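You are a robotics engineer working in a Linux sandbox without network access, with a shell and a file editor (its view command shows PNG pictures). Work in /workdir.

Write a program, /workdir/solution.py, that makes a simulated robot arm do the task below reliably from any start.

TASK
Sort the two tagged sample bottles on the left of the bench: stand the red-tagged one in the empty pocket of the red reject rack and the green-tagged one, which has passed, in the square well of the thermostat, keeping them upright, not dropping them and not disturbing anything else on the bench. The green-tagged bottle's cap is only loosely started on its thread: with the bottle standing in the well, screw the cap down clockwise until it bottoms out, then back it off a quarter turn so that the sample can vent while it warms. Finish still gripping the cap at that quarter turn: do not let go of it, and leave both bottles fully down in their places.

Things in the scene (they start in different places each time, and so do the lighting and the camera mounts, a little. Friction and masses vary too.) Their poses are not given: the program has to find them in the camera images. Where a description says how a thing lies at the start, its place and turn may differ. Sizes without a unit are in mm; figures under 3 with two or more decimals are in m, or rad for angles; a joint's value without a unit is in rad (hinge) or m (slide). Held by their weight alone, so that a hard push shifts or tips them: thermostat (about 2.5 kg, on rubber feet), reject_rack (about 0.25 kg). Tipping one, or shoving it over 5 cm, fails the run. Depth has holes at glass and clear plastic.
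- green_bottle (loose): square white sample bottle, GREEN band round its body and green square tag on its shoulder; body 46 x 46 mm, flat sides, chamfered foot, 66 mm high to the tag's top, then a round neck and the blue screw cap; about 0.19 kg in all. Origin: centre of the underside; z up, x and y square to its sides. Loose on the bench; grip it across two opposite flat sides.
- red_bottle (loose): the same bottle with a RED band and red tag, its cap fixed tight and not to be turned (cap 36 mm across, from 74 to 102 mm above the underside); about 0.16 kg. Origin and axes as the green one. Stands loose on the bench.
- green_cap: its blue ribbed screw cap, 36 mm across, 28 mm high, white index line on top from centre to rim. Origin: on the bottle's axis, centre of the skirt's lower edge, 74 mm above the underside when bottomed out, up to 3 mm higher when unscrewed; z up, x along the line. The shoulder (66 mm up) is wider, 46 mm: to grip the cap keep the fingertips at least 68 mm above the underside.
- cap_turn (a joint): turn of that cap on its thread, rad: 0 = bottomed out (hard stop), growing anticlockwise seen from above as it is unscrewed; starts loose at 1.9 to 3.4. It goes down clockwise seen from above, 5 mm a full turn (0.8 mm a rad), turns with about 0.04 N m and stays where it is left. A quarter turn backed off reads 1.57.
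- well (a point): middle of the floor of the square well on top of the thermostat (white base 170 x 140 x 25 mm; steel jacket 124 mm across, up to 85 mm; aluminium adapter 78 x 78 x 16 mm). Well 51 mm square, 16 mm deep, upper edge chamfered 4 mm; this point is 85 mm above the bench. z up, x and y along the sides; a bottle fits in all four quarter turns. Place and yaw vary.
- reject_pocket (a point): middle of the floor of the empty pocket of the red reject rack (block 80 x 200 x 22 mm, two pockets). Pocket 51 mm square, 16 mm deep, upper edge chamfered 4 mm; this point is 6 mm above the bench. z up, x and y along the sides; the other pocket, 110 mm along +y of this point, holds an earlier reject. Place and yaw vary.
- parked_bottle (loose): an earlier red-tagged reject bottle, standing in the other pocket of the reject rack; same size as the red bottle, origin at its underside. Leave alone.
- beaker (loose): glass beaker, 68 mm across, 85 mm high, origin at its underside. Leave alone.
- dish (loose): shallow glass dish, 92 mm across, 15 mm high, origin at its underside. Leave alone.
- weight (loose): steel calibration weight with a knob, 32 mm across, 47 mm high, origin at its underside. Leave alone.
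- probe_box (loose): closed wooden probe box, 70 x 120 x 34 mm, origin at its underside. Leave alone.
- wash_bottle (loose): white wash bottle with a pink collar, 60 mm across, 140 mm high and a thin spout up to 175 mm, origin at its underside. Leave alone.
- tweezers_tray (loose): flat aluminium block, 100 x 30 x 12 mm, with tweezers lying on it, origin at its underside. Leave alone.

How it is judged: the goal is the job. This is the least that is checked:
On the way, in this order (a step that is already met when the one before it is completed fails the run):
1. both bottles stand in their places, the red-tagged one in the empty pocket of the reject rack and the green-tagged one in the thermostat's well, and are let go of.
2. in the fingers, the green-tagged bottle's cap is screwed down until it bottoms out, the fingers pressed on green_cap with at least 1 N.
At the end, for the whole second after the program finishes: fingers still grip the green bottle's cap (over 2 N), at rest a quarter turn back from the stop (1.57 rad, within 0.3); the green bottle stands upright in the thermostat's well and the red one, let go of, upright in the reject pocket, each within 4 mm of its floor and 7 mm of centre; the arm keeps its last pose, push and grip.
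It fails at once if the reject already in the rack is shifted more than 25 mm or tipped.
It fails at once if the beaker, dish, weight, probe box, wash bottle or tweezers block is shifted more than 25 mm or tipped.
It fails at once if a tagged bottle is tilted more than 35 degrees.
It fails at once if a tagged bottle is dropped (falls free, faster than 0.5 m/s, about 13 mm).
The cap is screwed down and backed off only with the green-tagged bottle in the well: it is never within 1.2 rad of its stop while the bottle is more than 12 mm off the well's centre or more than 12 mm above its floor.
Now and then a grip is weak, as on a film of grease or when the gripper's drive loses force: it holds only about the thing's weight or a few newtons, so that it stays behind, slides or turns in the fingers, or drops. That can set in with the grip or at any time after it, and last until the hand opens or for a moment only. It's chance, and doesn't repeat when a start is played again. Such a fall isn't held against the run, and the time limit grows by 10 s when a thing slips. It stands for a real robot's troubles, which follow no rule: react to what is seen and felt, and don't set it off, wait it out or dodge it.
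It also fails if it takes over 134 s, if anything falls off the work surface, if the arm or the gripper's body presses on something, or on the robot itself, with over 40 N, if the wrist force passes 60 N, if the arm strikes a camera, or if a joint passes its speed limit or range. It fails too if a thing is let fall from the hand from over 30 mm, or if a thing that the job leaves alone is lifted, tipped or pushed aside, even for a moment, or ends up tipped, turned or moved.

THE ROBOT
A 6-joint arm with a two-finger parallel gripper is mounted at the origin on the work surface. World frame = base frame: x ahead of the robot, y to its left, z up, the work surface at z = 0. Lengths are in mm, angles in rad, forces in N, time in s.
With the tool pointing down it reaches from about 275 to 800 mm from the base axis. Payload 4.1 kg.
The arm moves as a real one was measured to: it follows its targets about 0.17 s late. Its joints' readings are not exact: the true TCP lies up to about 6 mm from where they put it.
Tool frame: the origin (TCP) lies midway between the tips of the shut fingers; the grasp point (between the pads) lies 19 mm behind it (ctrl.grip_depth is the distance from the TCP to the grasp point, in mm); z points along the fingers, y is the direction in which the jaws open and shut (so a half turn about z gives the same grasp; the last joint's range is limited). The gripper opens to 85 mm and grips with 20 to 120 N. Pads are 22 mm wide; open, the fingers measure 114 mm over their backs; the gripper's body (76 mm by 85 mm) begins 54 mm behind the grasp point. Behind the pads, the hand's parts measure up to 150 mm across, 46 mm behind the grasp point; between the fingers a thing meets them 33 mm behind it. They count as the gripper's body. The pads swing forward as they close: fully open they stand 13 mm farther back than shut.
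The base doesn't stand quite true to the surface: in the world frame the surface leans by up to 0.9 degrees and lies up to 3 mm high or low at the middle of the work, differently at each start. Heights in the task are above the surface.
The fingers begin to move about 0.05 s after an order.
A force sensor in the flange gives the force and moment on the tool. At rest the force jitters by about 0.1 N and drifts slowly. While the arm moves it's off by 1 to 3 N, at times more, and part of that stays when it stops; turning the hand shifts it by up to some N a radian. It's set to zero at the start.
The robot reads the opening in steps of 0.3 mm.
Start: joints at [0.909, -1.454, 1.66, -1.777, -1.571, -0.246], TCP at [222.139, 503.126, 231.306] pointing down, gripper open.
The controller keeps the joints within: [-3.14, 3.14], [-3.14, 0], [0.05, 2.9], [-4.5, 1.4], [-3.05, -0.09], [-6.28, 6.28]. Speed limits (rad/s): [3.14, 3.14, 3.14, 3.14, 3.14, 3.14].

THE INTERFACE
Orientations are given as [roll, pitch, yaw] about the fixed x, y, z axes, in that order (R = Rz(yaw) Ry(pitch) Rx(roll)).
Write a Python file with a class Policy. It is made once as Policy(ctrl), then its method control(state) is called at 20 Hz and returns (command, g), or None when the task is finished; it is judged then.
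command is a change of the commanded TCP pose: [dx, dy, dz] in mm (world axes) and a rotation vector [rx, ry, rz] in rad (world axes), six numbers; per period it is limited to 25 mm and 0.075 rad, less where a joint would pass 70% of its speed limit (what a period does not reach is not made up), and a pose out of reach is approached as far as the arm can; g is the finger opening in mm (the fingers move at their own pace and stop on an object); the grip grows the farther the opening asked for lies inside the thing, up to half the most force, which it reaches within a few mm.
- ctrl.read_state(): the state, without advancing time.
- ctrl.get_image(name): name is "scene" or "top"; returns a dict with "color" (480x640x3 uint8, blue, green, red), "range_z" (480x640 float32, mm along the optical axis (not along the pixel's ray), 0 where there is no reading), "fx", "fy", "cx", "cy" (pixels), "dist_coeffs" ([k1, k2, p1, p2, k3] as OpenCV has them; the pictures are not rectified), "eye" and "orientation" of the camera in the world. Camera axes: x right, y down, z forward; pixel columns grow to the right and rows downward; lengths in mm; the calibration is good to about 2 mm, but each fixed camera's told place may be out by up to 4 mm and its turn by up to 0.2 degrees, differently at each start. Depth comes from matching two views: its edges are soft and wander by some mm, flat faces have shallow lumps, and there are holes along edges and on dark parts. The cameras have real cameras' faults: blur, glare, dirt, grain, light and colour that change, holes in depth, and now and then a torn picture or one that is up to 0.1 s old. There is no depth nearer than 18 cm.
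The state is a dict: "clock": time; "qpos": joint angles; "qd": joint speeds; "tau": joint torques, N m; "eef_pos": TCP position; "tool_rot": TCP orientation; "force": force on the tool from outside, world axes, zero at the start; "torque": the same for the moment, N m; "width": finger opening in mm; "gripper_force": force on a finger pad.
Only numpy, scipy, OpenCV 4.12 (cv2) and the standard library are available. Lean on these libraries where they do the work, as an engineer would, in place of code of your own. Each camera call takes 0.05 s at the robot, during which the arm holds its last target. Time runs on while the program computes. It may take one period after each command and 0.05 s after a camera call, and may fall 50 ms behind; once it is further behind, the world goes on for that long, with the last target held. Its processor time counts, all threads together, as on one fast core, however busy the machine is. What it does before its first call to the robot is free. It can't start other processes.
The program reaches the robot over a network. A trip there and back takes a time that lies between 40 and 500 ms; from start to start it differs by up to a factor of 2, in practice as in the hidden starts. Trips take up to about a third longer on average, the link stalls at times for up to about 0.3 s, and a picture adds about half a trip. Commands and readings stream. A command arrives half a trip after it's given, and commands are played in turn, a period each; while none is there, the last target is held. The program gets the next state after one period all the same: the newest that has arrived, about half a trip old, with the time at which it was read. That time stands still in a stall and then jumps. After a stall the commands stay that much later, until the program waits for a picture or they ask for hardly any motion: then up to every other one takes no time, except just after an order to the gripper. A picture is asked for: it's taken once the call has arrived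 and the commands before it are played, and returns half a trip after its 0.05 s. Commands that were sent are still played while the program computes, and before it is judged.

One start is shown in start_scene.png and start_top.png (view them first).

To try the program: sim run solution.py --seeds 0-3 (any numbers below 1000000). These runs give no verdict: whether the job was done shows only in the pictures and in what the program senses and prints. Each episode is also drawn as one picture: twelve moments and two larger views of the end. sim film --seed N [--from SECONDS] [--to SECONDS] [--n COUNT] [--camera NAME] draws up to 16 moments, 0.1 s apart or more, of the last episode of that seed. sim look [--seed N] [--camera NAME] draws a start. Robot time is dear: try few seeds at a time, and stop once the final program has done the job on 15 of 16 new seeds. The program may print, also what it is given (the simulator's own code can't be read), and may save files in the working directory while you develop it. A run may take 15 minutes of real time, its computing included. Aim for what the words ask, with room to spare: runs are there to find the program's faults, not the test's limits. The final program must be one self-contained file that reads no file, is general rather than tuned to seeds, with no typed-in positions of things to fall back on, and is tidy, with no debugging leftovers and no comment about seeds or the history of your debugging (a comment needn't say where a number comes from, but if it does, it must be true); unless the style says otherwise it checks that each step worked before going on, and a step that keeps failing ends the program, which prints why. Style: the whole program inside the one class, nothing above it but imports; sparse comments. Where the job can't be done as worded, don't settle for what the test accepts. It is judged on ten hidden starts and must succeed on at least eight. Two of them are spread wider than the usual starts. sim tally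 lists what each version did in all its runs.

View /workdir/start_scene.png

View /workdir/start_top.png

```bash
cd /workdir; ls -la; sim --help; sim run --help; sim look --help; sim film --help; nproc; python3 -V
```

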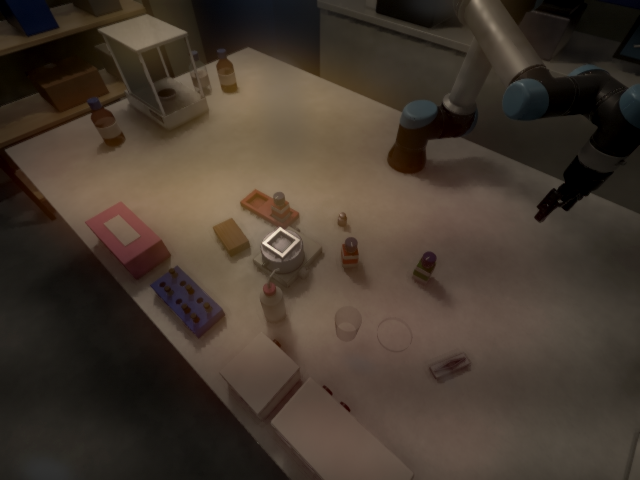

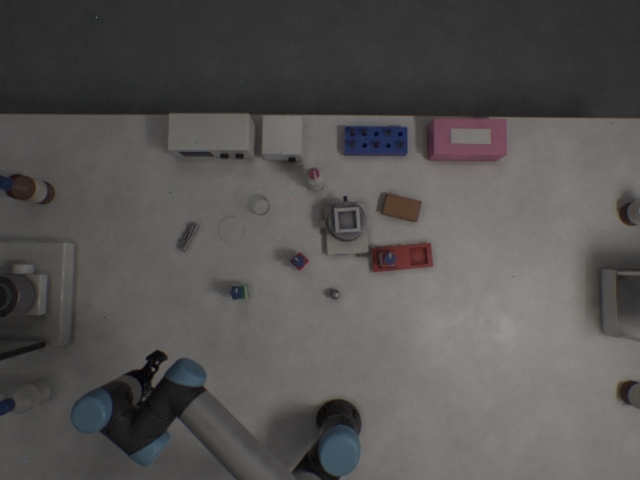

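```text
total 600
drwxr-xr-x  3 agent agent   4096 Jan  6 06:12 .
drwxr-xr-x 23 root  root    4096 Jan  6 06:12 ..
drwxr-xr-x  2 agent agent   4096 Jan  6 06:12 pics
-rw-r--r--  1 agent agent 277213 Jan  1  1970 start_scene.png
-rw-r--r--  1 agent agent 322975 Jan  1  1970 start_top.png
usage: sim [-h] {run,look,film,tally} ...

positional arguments:
  {run,look,film,tally}

options:
  -h, --help            show this help message and exit
usage: sim run [-h] [--seeds SEEDS] [--film] program

positional arguments:
  program

options:
  -h, --help     show this help message and exit
  --seeds SEEDS
  --film
usage: sim look [-h] [--seed SEED] [--camera CAMERA]

options:
  -h, --help       show this help message and exit
  --seed SEED
  --camera CAMERA
usage: sim film [-h] [--seed SEED] [--from START] [--to STOP] [--n N]
                [--camera CAMERA]

options:
  -h, --help       show this help message and exit
  --seed SEED
  --from START
  --to STOP
  --n N
  --camera CAMERA
4
Python 3.13.15
```

```bash
cd /workdir; mkdir -p data; cat > grab.py <<'E'
import numpy as np, pickle, time, os
class Policy:
    def __init__(s, ctrl):
        s.c=ctrl; s.n=0
    def control(s, st):
        d={'st':st,'top':[],'scene':[]}
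        for i in range(5):
            for n in('top','scene'):
                d[n].append(s.c.get_image(n))
        print(st, s.c.read_state()['clock'], s.c.grip_depth, [a for a in dir(s.c) if a[0]!='_'])
        for n in ('top','scene'): print({k:v for k,v in d[n][0].items() if k not in('color','range_z')})
        k=len(os.listdir('data'))
        pickle.dump(d,open('data/g%d_%d.pk'%(k,int(time.time()*1000)%100000),'wb'))
        return None
E
time sim run grab.py --seeds 0-3; ls data pics; sim tally
```

```text
seed 0: ran (6.63 s, 0.15 s of it while the program computed)
  peaks (forces smoothed over 0.04 s; joint_speed as a share of its limit): {'wrist_N': 0.03, 'joint_speed': 0.0}
  printed:
    {'clock': 0.0, 'qpos': array([ 0.908904, -1.4535  ,  1.660008, -1.777296, -1.5708  , -0.246108]), 'qd': array([ 5.91596677e-04, -1.04646522e-04, -8.46729441e-04, -3.43683429e-04,
           -6.66846653e-04,  2.28752189e-05]), 'tau': array([-3.74304157e-02, -2.83181593e+01, -2.25925793e+01, -2.51726393e+00,
           -1.24839266e-02,  8.69108480e-03]), 'eef_pos': array([222.13424577, 503.12384386, 231.30185795]), 'tool_rot': array([3.14159112e+00, 8.97079868e-06, 1.15501200e+00]), 'force': array([0., 0., 0.]), 'torque': array([-7.12216829e-05, -1.00211183e-03,  6.06187869e-04]), 'gripper_force': 0.0, 'width': 85.488} 5.0417 18.700000000000003 ['MotionError', 'get_image', 'grip_depth', 'read_state']
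    {'fx': 392.7, 'fy': 392.06, 'cx': 324.58, 'cy': 242.39, 'dist_coeffs': array([-5.397e-02,  6.045e-02, -7.000e-05,  4.300e-04, -1.970e-02]), 'eye': array([ 512.27077922,   28.17000825, 1329.16239233]), 'orientation': array([-3.07766087,  0.00632896, -1.57673204])}
    {'fx': 327.9555555555555, 'fy': 327.9555555555555, 'cx': 319.5, 'cy': 239.5, 'dist_coeffs': array([-0.0058,  0.0002,  0.    ,  0.    ,  0.    ]), 'eye': array([1017.85341514,  436.54929749,  848.28045589]), 'orientation': array([-2.4965944 , -0.0127476 ,  2.30886741])}
seed 1: ran (7.75 s)
  peaks (forces smoothed over 0.04 s; joint_speed as a share of its limit): {'wrist_N': 0.02, 'joint_speed': 0.0}
  printed:
    {'clock': 0.0, 'qpos': array([ 0.908904, -1.4535  ,  1.659996, -1.777296, -1.5708  , -0.246096]), 'qd': array([-9.89087469e-05,  3.84155236e-04,  1.83238821e-04, -9.09611267e-04,
            1.79177121e-03,  3.10261570e-04]), 'tau': array([-3.85205161e-01, -2.77752460e+01, -2.26696104e+01, -2.53833614e+00,
            5.10902116e-03,  2.03368535e-02]), 'eef_pos': array([222.13685498, 503.12719268, 231.307662  ]), 'tool_rot': array([ 3.14158820e+00, -2.66767054e-06,  1.15500000e+00]), 'force': array([0., 0., 0.]), 'torque': array([0.01161505, 0.00774292, 0.00437668]), 'gripper_force': 0.0, 'width': 85.488} 6.2583 18.700000000000003 ['MotionError', 'get_image', 'grip_depth', 'read_state']
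    {'fx': 392.7, 'fy': 392.06, 'cx': 324.58, 'cy': 242.39, 'dist_coeffs': array([-5.397e-02,  6.045e-02, -7.000e-05,  4.300e-04, -1.970e-02]), 'eye': array([ 513.66456021,   50.19515636, 1350.0955581 ]), 'orientation': array([-3.08093266e+00,  1.51087640e-04, -1.59102936e+00])}
    {'fx': 327.9555555555555, 'fy': 327.9555555555555, 'cx': 319.5, 'cy': 239.5, 'dist_coeffs': array([-0.0058,  0.0002,  0.    ,  0.    ,  0.    ]), 'eye': array([1029.52388392,  422.27899836,  800.08548791]), 'orientation': array([-2.47647431, -0.01255212,  2.26385377])}
seed 2: ran (6.31 s, 0.24 s of it while the program computed)
  peaks (forces smoothed over 0.04 s; joint_speed as a share of its limit): {'wrist_N': 0.02, 'joint_speed': 0.0}
  printed:
    {'clock': 0.0, 'qpos': array([ 0.908904, -1.4535  ,  1.659996, -1.777296, -1.5708  , -0.246096]), 'qd': array([-0.00029535, -0.00026719,  0.00052451,  0.00042478,  0.00029667,
           -0.00045695]), 'tau': array([ 4.72142676e-02, -2.84976790e+01, -2.25721570e+01, -2.51194013e+00,
           -8.87561640e-03, -1.56795410e-02]), 'eef_pos': array([222.13685498, 503.12719268, 231.307662  ]), 'tool_rot': array([ 3.14158820e+00, -2.66767054e-06,  1.15500000e+00]), 'force': array([0., 0., 0.]), 'torque': array([-0.0001783 ,  0.00168741,  0.00127247]), 'gripper_force': 0.0, 'width': 85.488} 4.6167 18.700000000000003 ['MotionError', 'get_image', 'grip_depth', 'read_state']
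    {'fx': 392.7, 'fy': 392.06, 'cx': 324.58, 'cy': 242.39, 'dist_coeffs': array([-5.397e-02,  6.045e-02, -7.000e-05,  4.300e-04, -1.970e-02]), 'eye': array([ 503.00172113,   52.92669916, 1351.62489781]), 'orientation': array([-3.07058983, -0.01365054, -1.55590747])}
    {'fx': 327.9555555555555, 'fy': 327.9555555555555, 'cx': 319.5, 'cy': 239.5, 'dist_coeffs': array([-0.0058,  0.0002,  0.    ,  0.    ,  0.    ]), 'eye': array([1035.37715029,  439.49901346,  834.90692855]), 'orientation': array([-2.48156084,  0.00960651,  2.30008103])}
seed 3: ran (5.25 s)
  peaks (forces smoothed over 0.04 s; joint_speed as a share of its limit): {'wrist_N': 0.02, 'joint_speed': 0.0}
  printed:
    {'clock': 0.0, 'qpos': array([ 0.908904, -1.4535  ,  1.659996, -1.777296, -1.5708  , -0.246096]), 'qd': array([-6.80278302e-04,  2.31835451e-04,  1.55885437e-04, -1.53314493e-05,
           -1.08739150e-04, -5.73920220e-04]), 'tau': array([ 4.51300095e-01, -2.86332461e+01, -2.25597641e+01, -2.48306693e+00,
            2.33213524e-02, -3.13173456e-03]), 'eef_pos': array([222.13685498, 503.12719268, 231.307662  ]), 'tool_rot': array([ 3.14158820e+00, -2.66767054e-06,  1.15500000e+00]), 'force': array([0., 0., 0.]), 'torque': array([-0.00914388,  0.00143218,  0.00697061]), 'gripper_force': 0.0, 'width': 85.488} 3.825 18.700000000000003 ['MotionError', 'get_image', 'grip_depth', 'read_state']
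    {'fx': 392.7, 'fy': 392.06, 'cx': 324.58, 'cy': 242.39, 'dist_coeffs': array([-5.397e-02,  6.045e-02, -7.000e-05,  4.300e-04, -1.970e-02]), 'eye': array([ 499.70393507,   44.23646626, 1350.148794  ]), 'orientation': array([-3.08492457,  0.01301416, -1.54728619])}
    {'fx': 327.9555555555555, 'fy': 327.9555555555555, 'cx': 319.5, 'cy': 239.5, 'dist_coeffs': array([-0.0058,  0.0002,  0.    ,  0.    ,  0.    ]), 'eye': array([1023.73169888,  428.6698844 ,  837.24182252]), 'orientation': array([-2.49709839,  0.01163049,  2.29088892])}
4 run
data:
g0_64654.pk
g1_66345.pk
g2_66442.pk
g3_67519.pk

pics:
version 1, grab.py: 4 runs, on seeds 0-3; peak wrist force 0 N, highest fall 0 mm, largest shift of a thing to be left alone 0 mm
The program as it stands hasn't run.

real	0m17.350s
user	0m0.025s
sys	0m0.013s
```

```bash
cd /workdir; cat > v.py <<'E'
import pickle,glob,cv2,numpy as np
rows=[];rows2=[]
for f in sorted(glob.glob('data/g*.pk')):
    d=pickle.load(open(f,'rb'))
    for n,(x0,x1,y0,y1),R in(('top',(200,460,150,330),rows),('scene',(220,480,160,340),rows2)):
        c=d[n][0]['color'][y0:y1,x0:x1].astype(float); c=np.clip(c*200/np.percentile(c,98),0,255).astype(np.uint8)
        im=d[n][0]
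        from scipy.spatial.transform import Rotation as Ro
        K=np.array([[im['fx'],0,im['cx']],[0,im['fy'],im['cy']],[0,0,1]])
        uv=np.stack(np.meshgrid(np.arange(640.),np.arange(480.)),-1).reshape(-1,1,2)
        r=cv2.undistortPoints(uv,K,im['dist_coeffs']).reshape(480,640,2)
        r=np.dstack([r,np.ones((480,640))])@Ro.from_euler('xyz',im['orientation']).as_matrix().T
        z=im['range_z']; P=im['eye']+r*z[...,None]
        h=cv2.applyColorMap(np.clip((P[y0:y1,x0:x1,2]+15)*2,0,255).astype(np.uint8),cv2.COLORMAP_TURBO); h[z[y0:y1,x0:x1]==0]=0
        R.append(cv2.resize(np.hstack([c,h]),None,fx=3.5,fy=3.5,interpolation=cv2.INTER_NEAREST))
cv2.imwrite('a.png',np.vstack(rows[:2]));cv2.imwrite('b.png',np.vstack(rows2[:2]))
cv2.imwrite('c.png',np.vstack(rows[2:]));cv2.imwrite('d.png',np.vstack(rows2[2:]))
E
python3 v.py
```

View /workdir/a.png

View /workdir/b.png

View /workdir/c.png

View /workdir/d.png

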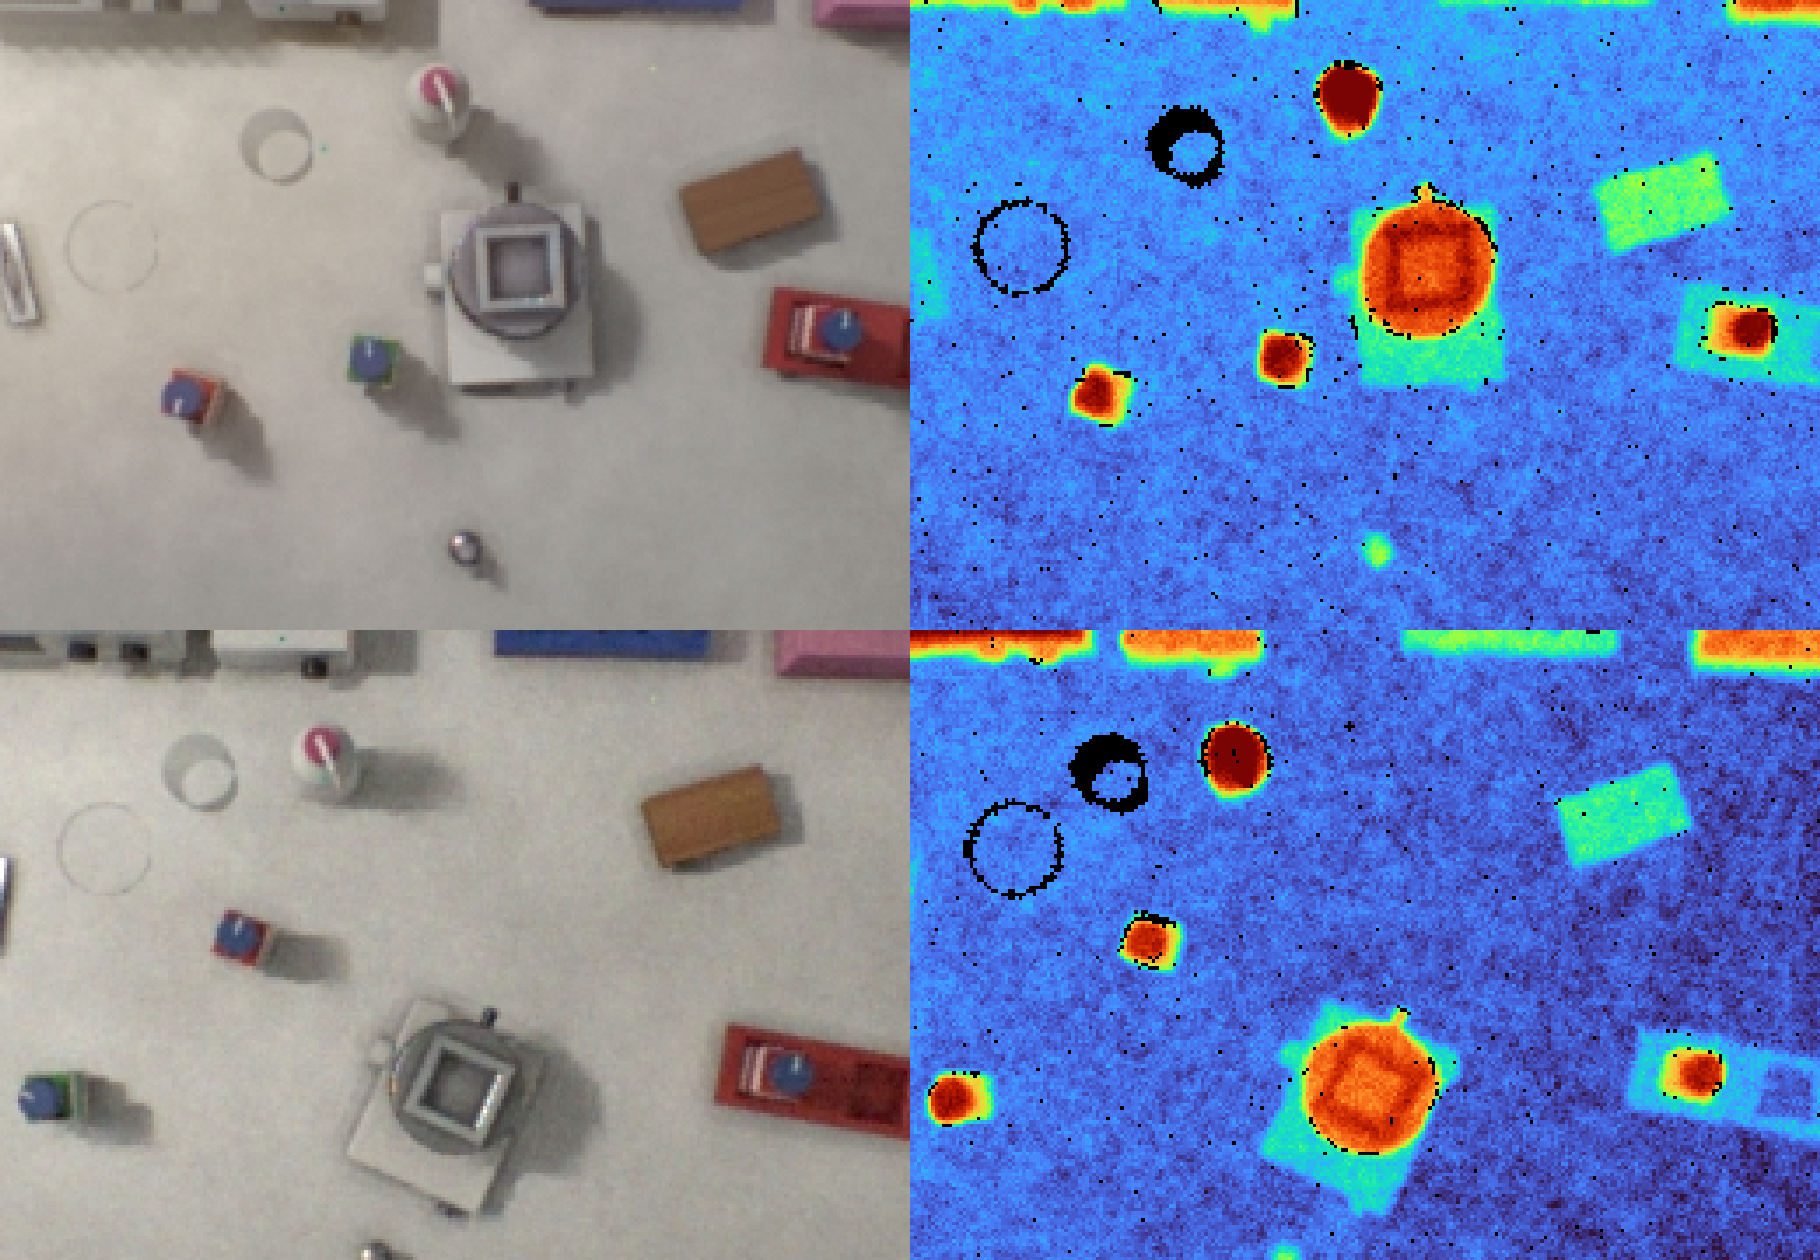

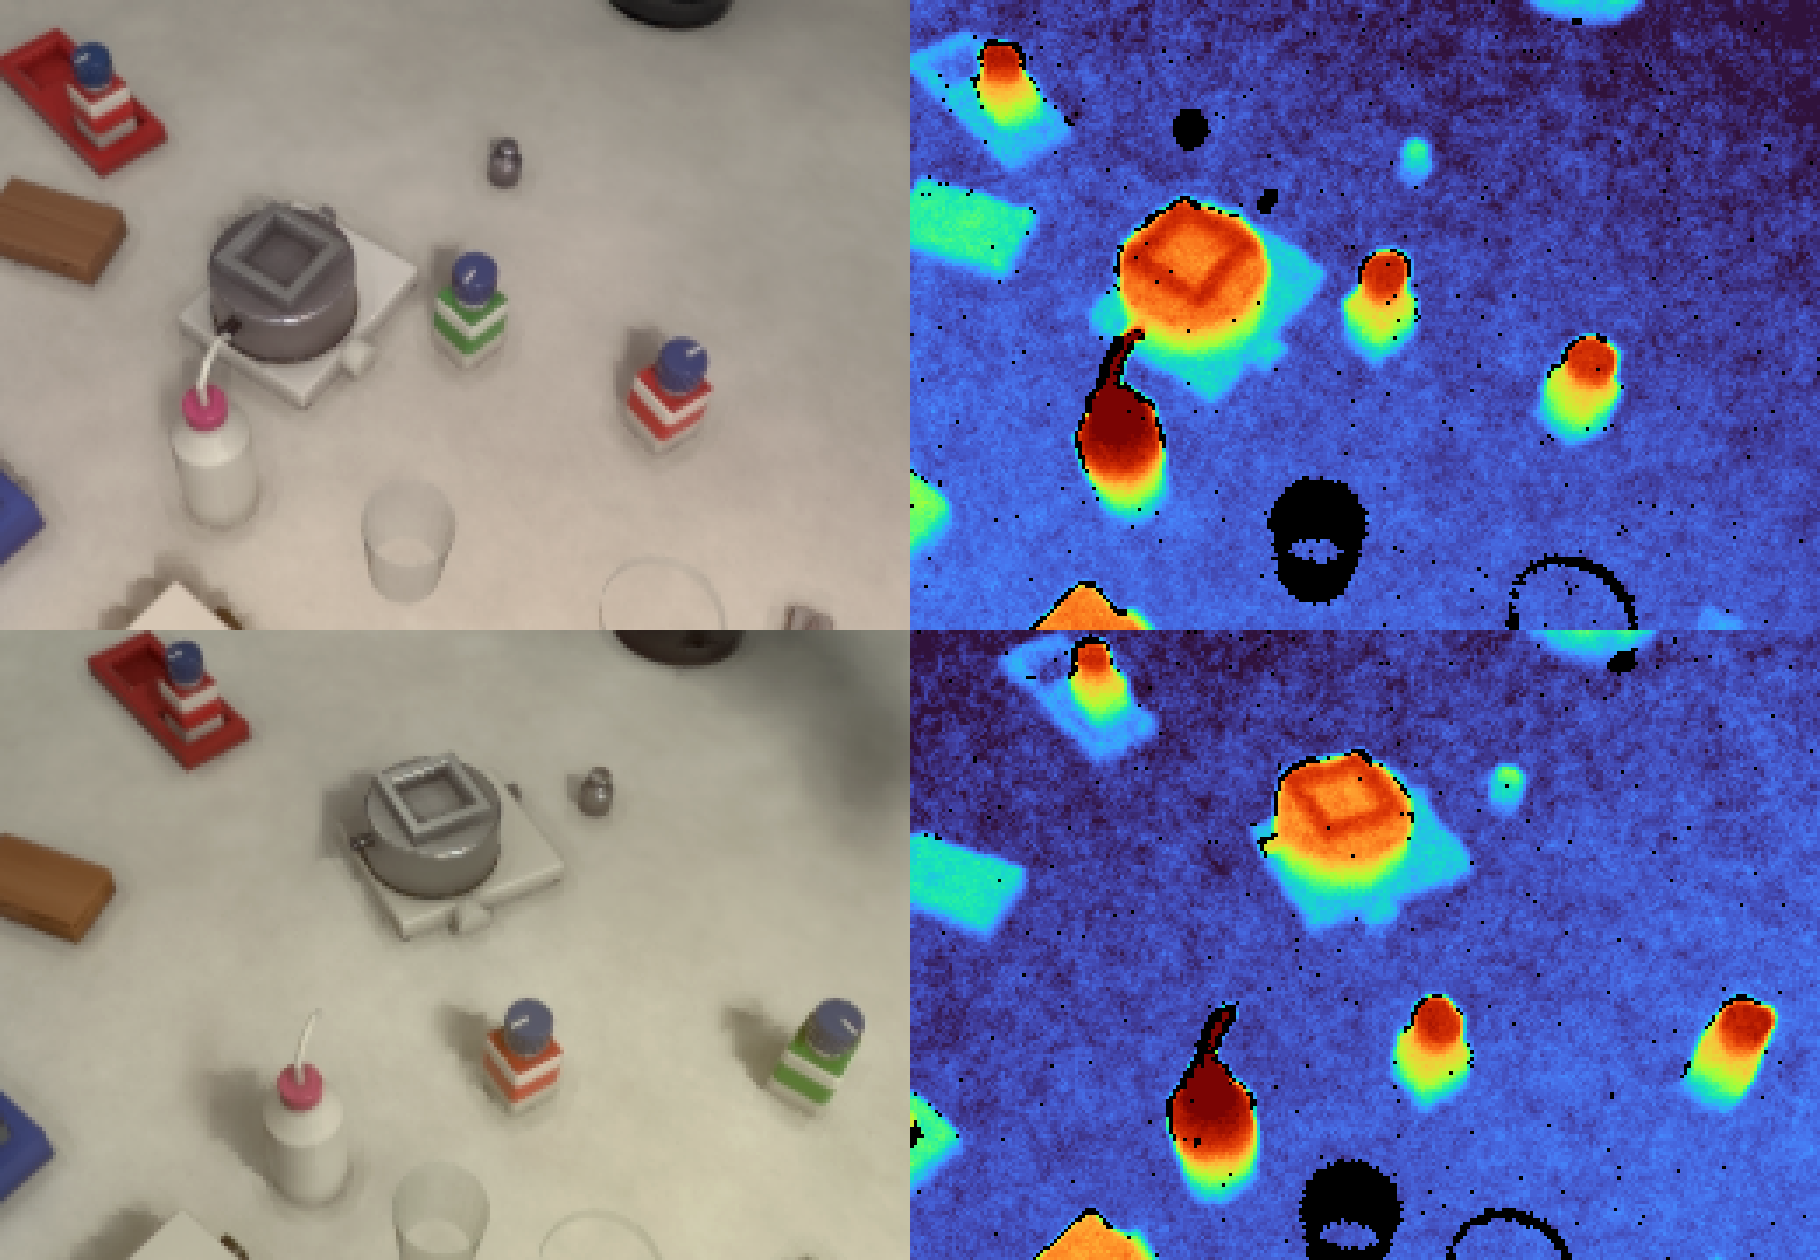

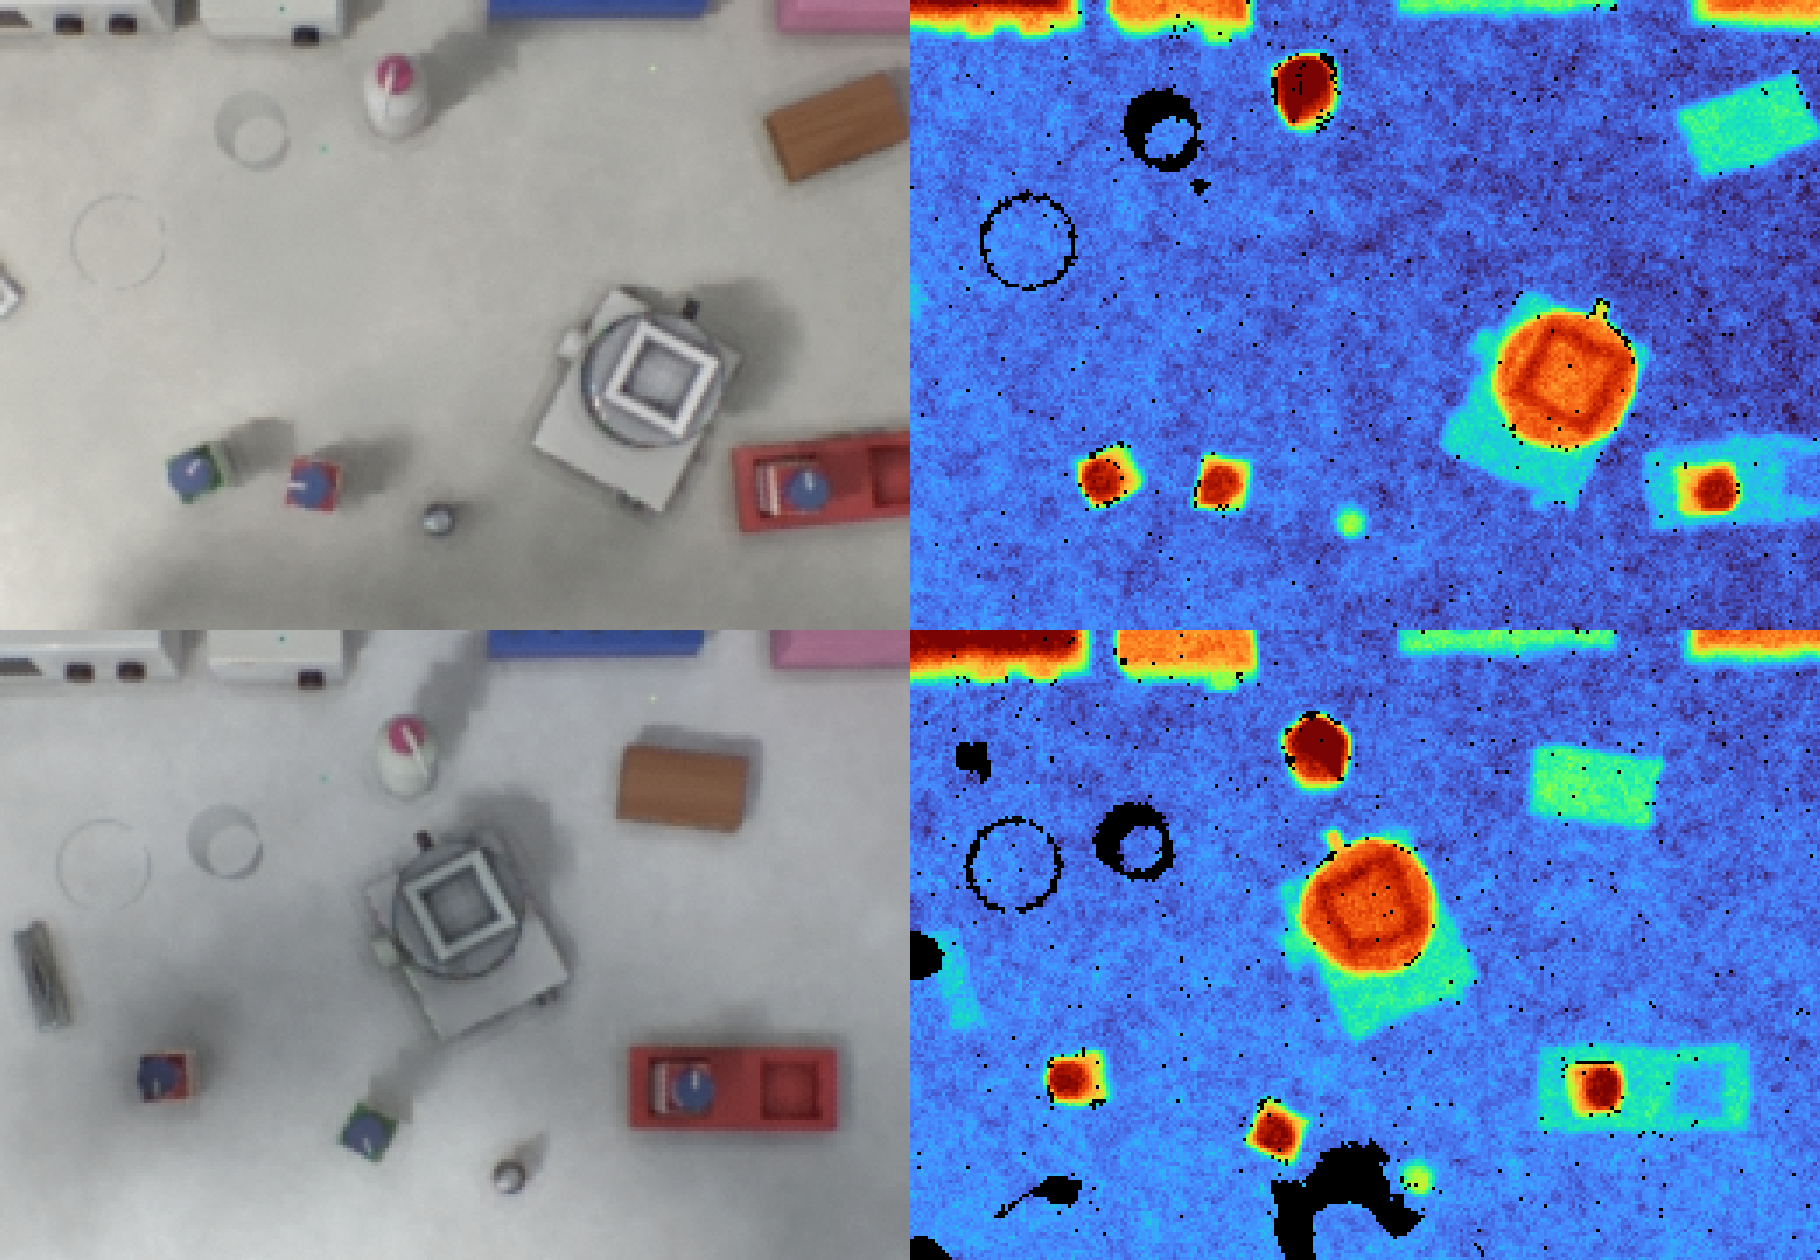

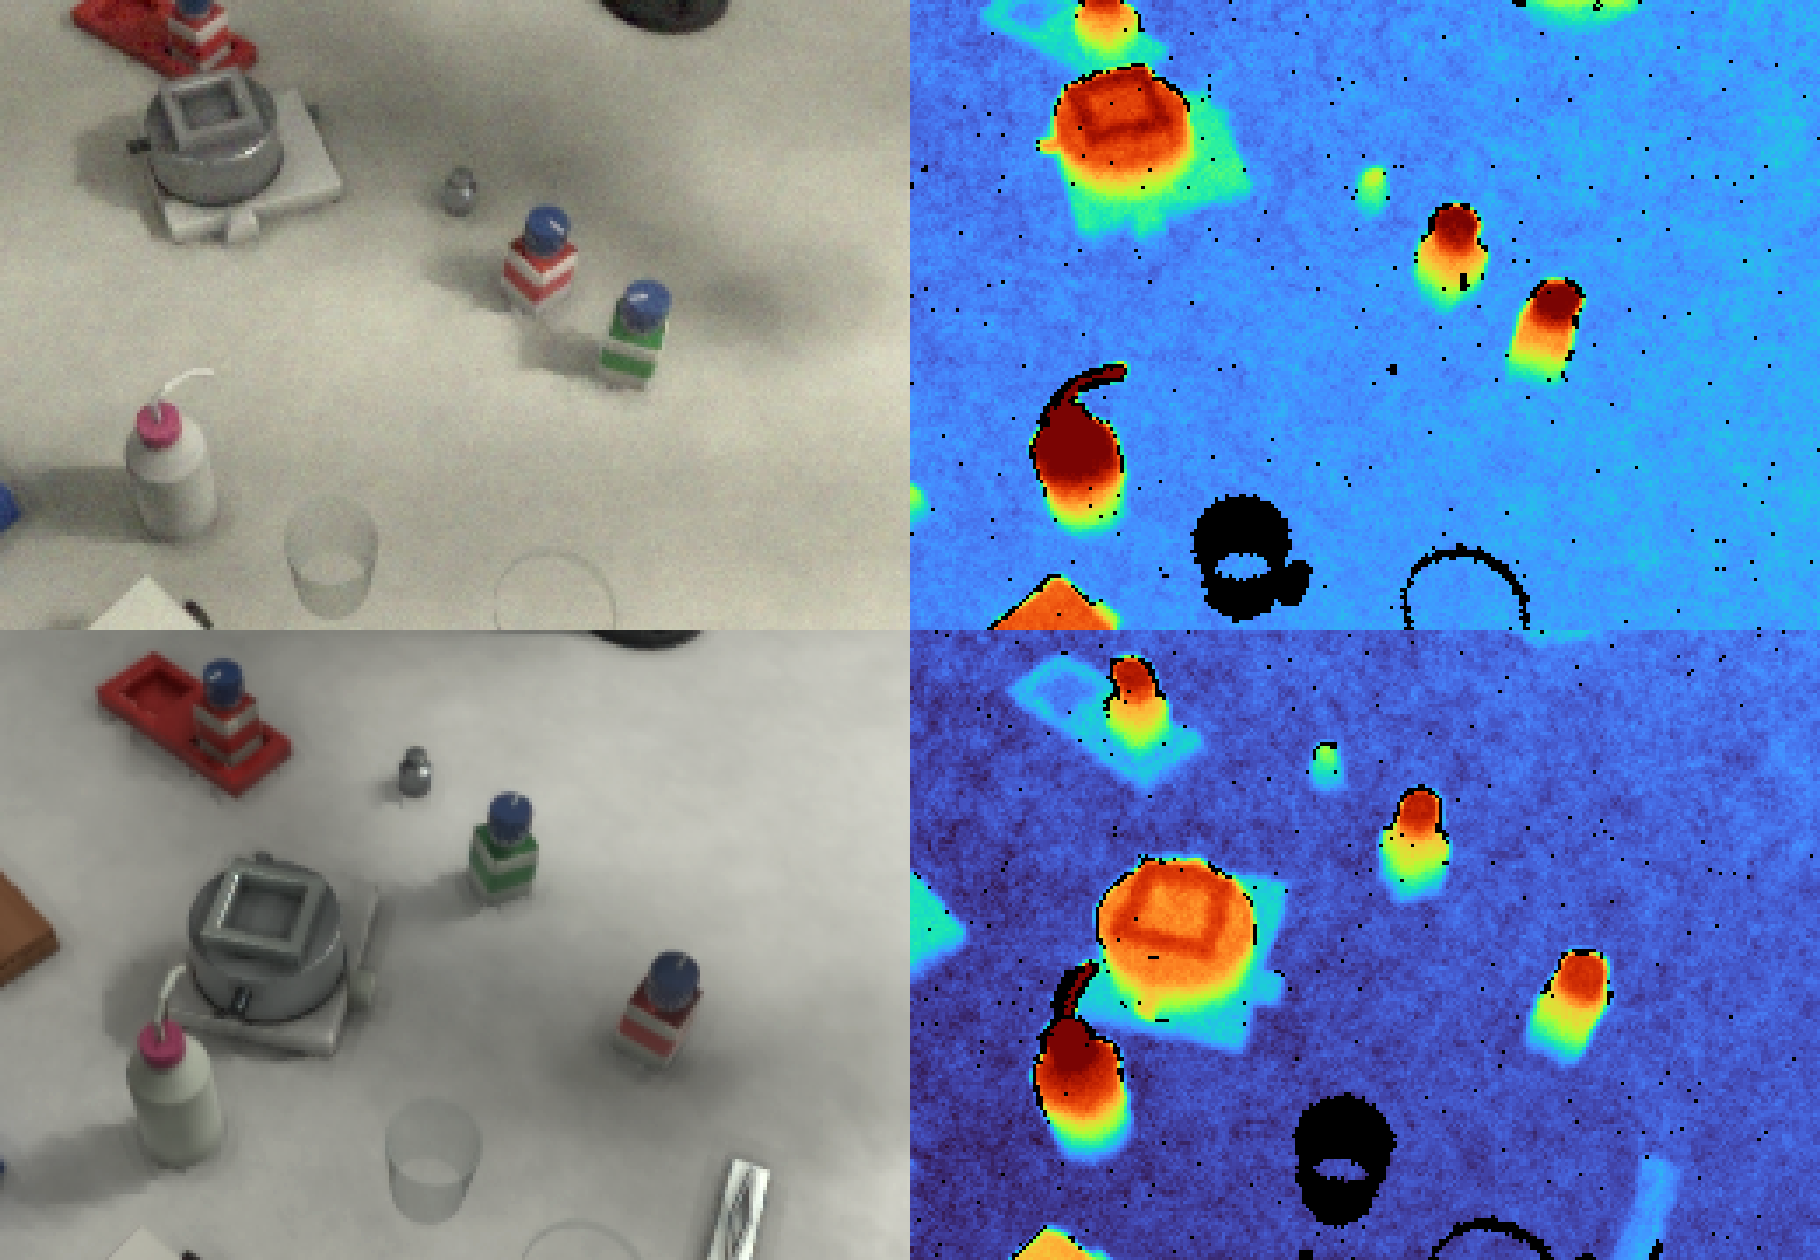

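```bash
cd /workdir; cat > v2.py <<'E'
import pickle,glob,cv2,numpy as np
from scipy.spatial.transform import Rotation as Ro
out=[]
for f in sorted(glob.glob('data/g*.pk')):
    d=pickle.load(open(f,'rb'));row=[]
    for n in('top','scene'):
        im=d[n][0]
        K=np.array([[im['fx'],0,im['cx']],[0,im['fy'],im['cy']],[0,0,1]])
        uv=np.stack(np.meshgrid(np.arange(640.),np.arange(480.)),-1).reshape(-1,1,2)
        r=cv2.undistortPoints(uv,K,im['dist_coeffs']).reshape(480,640,2)
        r=np.dstack([r,np.ones((480,640))])@Ro.from_euler('xyz',im['orientation']).as_matrix().T
        Z=np.array([i['range_z'] for i in d[n]]);Z[Z==0]=np.nan
        z=np.nanmean(Z,0); P=im['eye']+r*z[...,None]
        m=(P[...,0]>200)&(P[...,0]<750)&(abs(P[...,1])<500)&(abs(P[...,2])<20)
        A=np.dstack([(P[...,0]-500)/1000,P[...,1]/1000,np.ones((480,640))])
        for it in range(4):
            c=np.linalg.lstsq(A[m],P[m][:,2],rcond=None)[0]; e=P[...,2]-A@c; m&=abs(e)<7
        print(f,n,c.round(2),'res',e[m].std().round(2),'temporal',np.nanmean(np.nanstd(Z,0)[m]).round(2),'framebias',np.nanmean((Z-z)[:,m],1).round(2),'holes',np.isnan(Z).mean((1,2)).round(3),np.isnan(z).mean().round(3),[round(i['color'].mean(),1) for i in d[n]], np.ptp([i['eye'] for i in d[n]],axis=0))
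        h=cv2.applyColorMap(np.clip(np.nan_to_num(e)*16+128,0,255).astype(np.uint8),cv2.COLORMAP_TURBO);h[np.isnan(z)]=0;row.append(h)
    out.append(np.hstack(row))
cv2.imwrite('a.png',np.vstack(out))
E
python3 v2.py 2>/dev/null
```

View /workdir/a.png

```text
data/g0_64654.pk top [15.75  2.52  4.26] res 2.06 temporal 3.04 framebias [ 0.09 -0.01 -0.02  0.02 -0.08] holes [0.045 0.045 0.045 0.045 0.045] 0.019 [np.float64(116.5), np.float64(114.3), np.float64(112.6), np.float64(107.4), np.float64(107.5)] [0. 0. 0.]
data/g0_64654.pk scene [15.7   2.91 -5.07] res 1.48 temporal 2.37 framebias [-0.    0.05 -0.06 -0.01  0.02] holes [0.069 0.07  0.071 0.074 0.072] 0.04 [np.float64(114.5), np.float64(114.9), np.float64(114.8), np.float64(114.4), np.float64(114.8)] [0. 0. 0.]
data/g1_66345.pk top [ 5.37 10.9  -1.24] res 2.09 temporal 3.05 framebias [ 0.05 -0.03 -0.03 -0.01  0.02] holes [0.044 0.044 0.044 0.045 0.045] 0.021 [np.float64(93.9), np.float64(95.0), np.float64(94.2), np.float64(95.9), np.float64(93.8)] [0. 0. 0.]
data/g1_66345.pk scene [ 3.06 14.08 -5.63] res 1.45 temporal 2.39 framebias [ 0.1  -0.06 -0.03 -0.04  0.02] holes [0.07  0.07  0.073 0.071 0.07 ] 0.037 [np.float64(104.9), np.float64(104.6), np.float64(105.1), np.float64(104.5), np.float64(104.6)] [0. 0. 0.]
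data/g2_66442.pk top [-0.69  9.89 -0.15] res 2.01 temporal 2.96 framebias [ 0.02 -0.03 -0.09 -0.02  0.12] holes [0.04  0.041 0.04  0.041 0.04 ] 0.019 [np.float64(114.6), np.float64(114.6), np.float64(114.6), np.float64(113.9), np.float64(118.3)] [0. 0. 0.]
data/g2_66442.pk scene [-4.16 11.03  7.98] res 1.47 temporal 2.32 framebias [ 0.02  0.12 -0.08  0.03 -0.09] holes [0.071 0.07  0.071 0.072 0.069] 0.039 [np.float64(116.7), np.float64(117.7), np.float64(117.6), np.float64(117.1), np.float64(119.7)] [0. 0. 0.]
data/g3_67519.pk top [-12.89   2.87   5.02] res 2.11 temporal 2.99 framebias [ 0.04 -0.04 -0.17  0.11  0.07] holes [0.06  0.066 0.069 0.068 0.057] 0.019 [np.float64(123.5), np.float64(127.0), np.float64(128.1), np.float64(129.3), np.float64(119.6)] [0. 0. 0.]
data/g3_67519.pk scene [-11.59   1.35  -3.83] res 1.44 temporal 2.28 framebias [ 0.06 -0.03 -0.   -0.14  0.11] holes [0.075 0.076 0.076 0.077 0.077] 0.04 [np.float64(96.8), np.float64(96.4), np.float64(96.7), np.float64(96.7), np.float64(96.7)] [0. 0. 0.]
```

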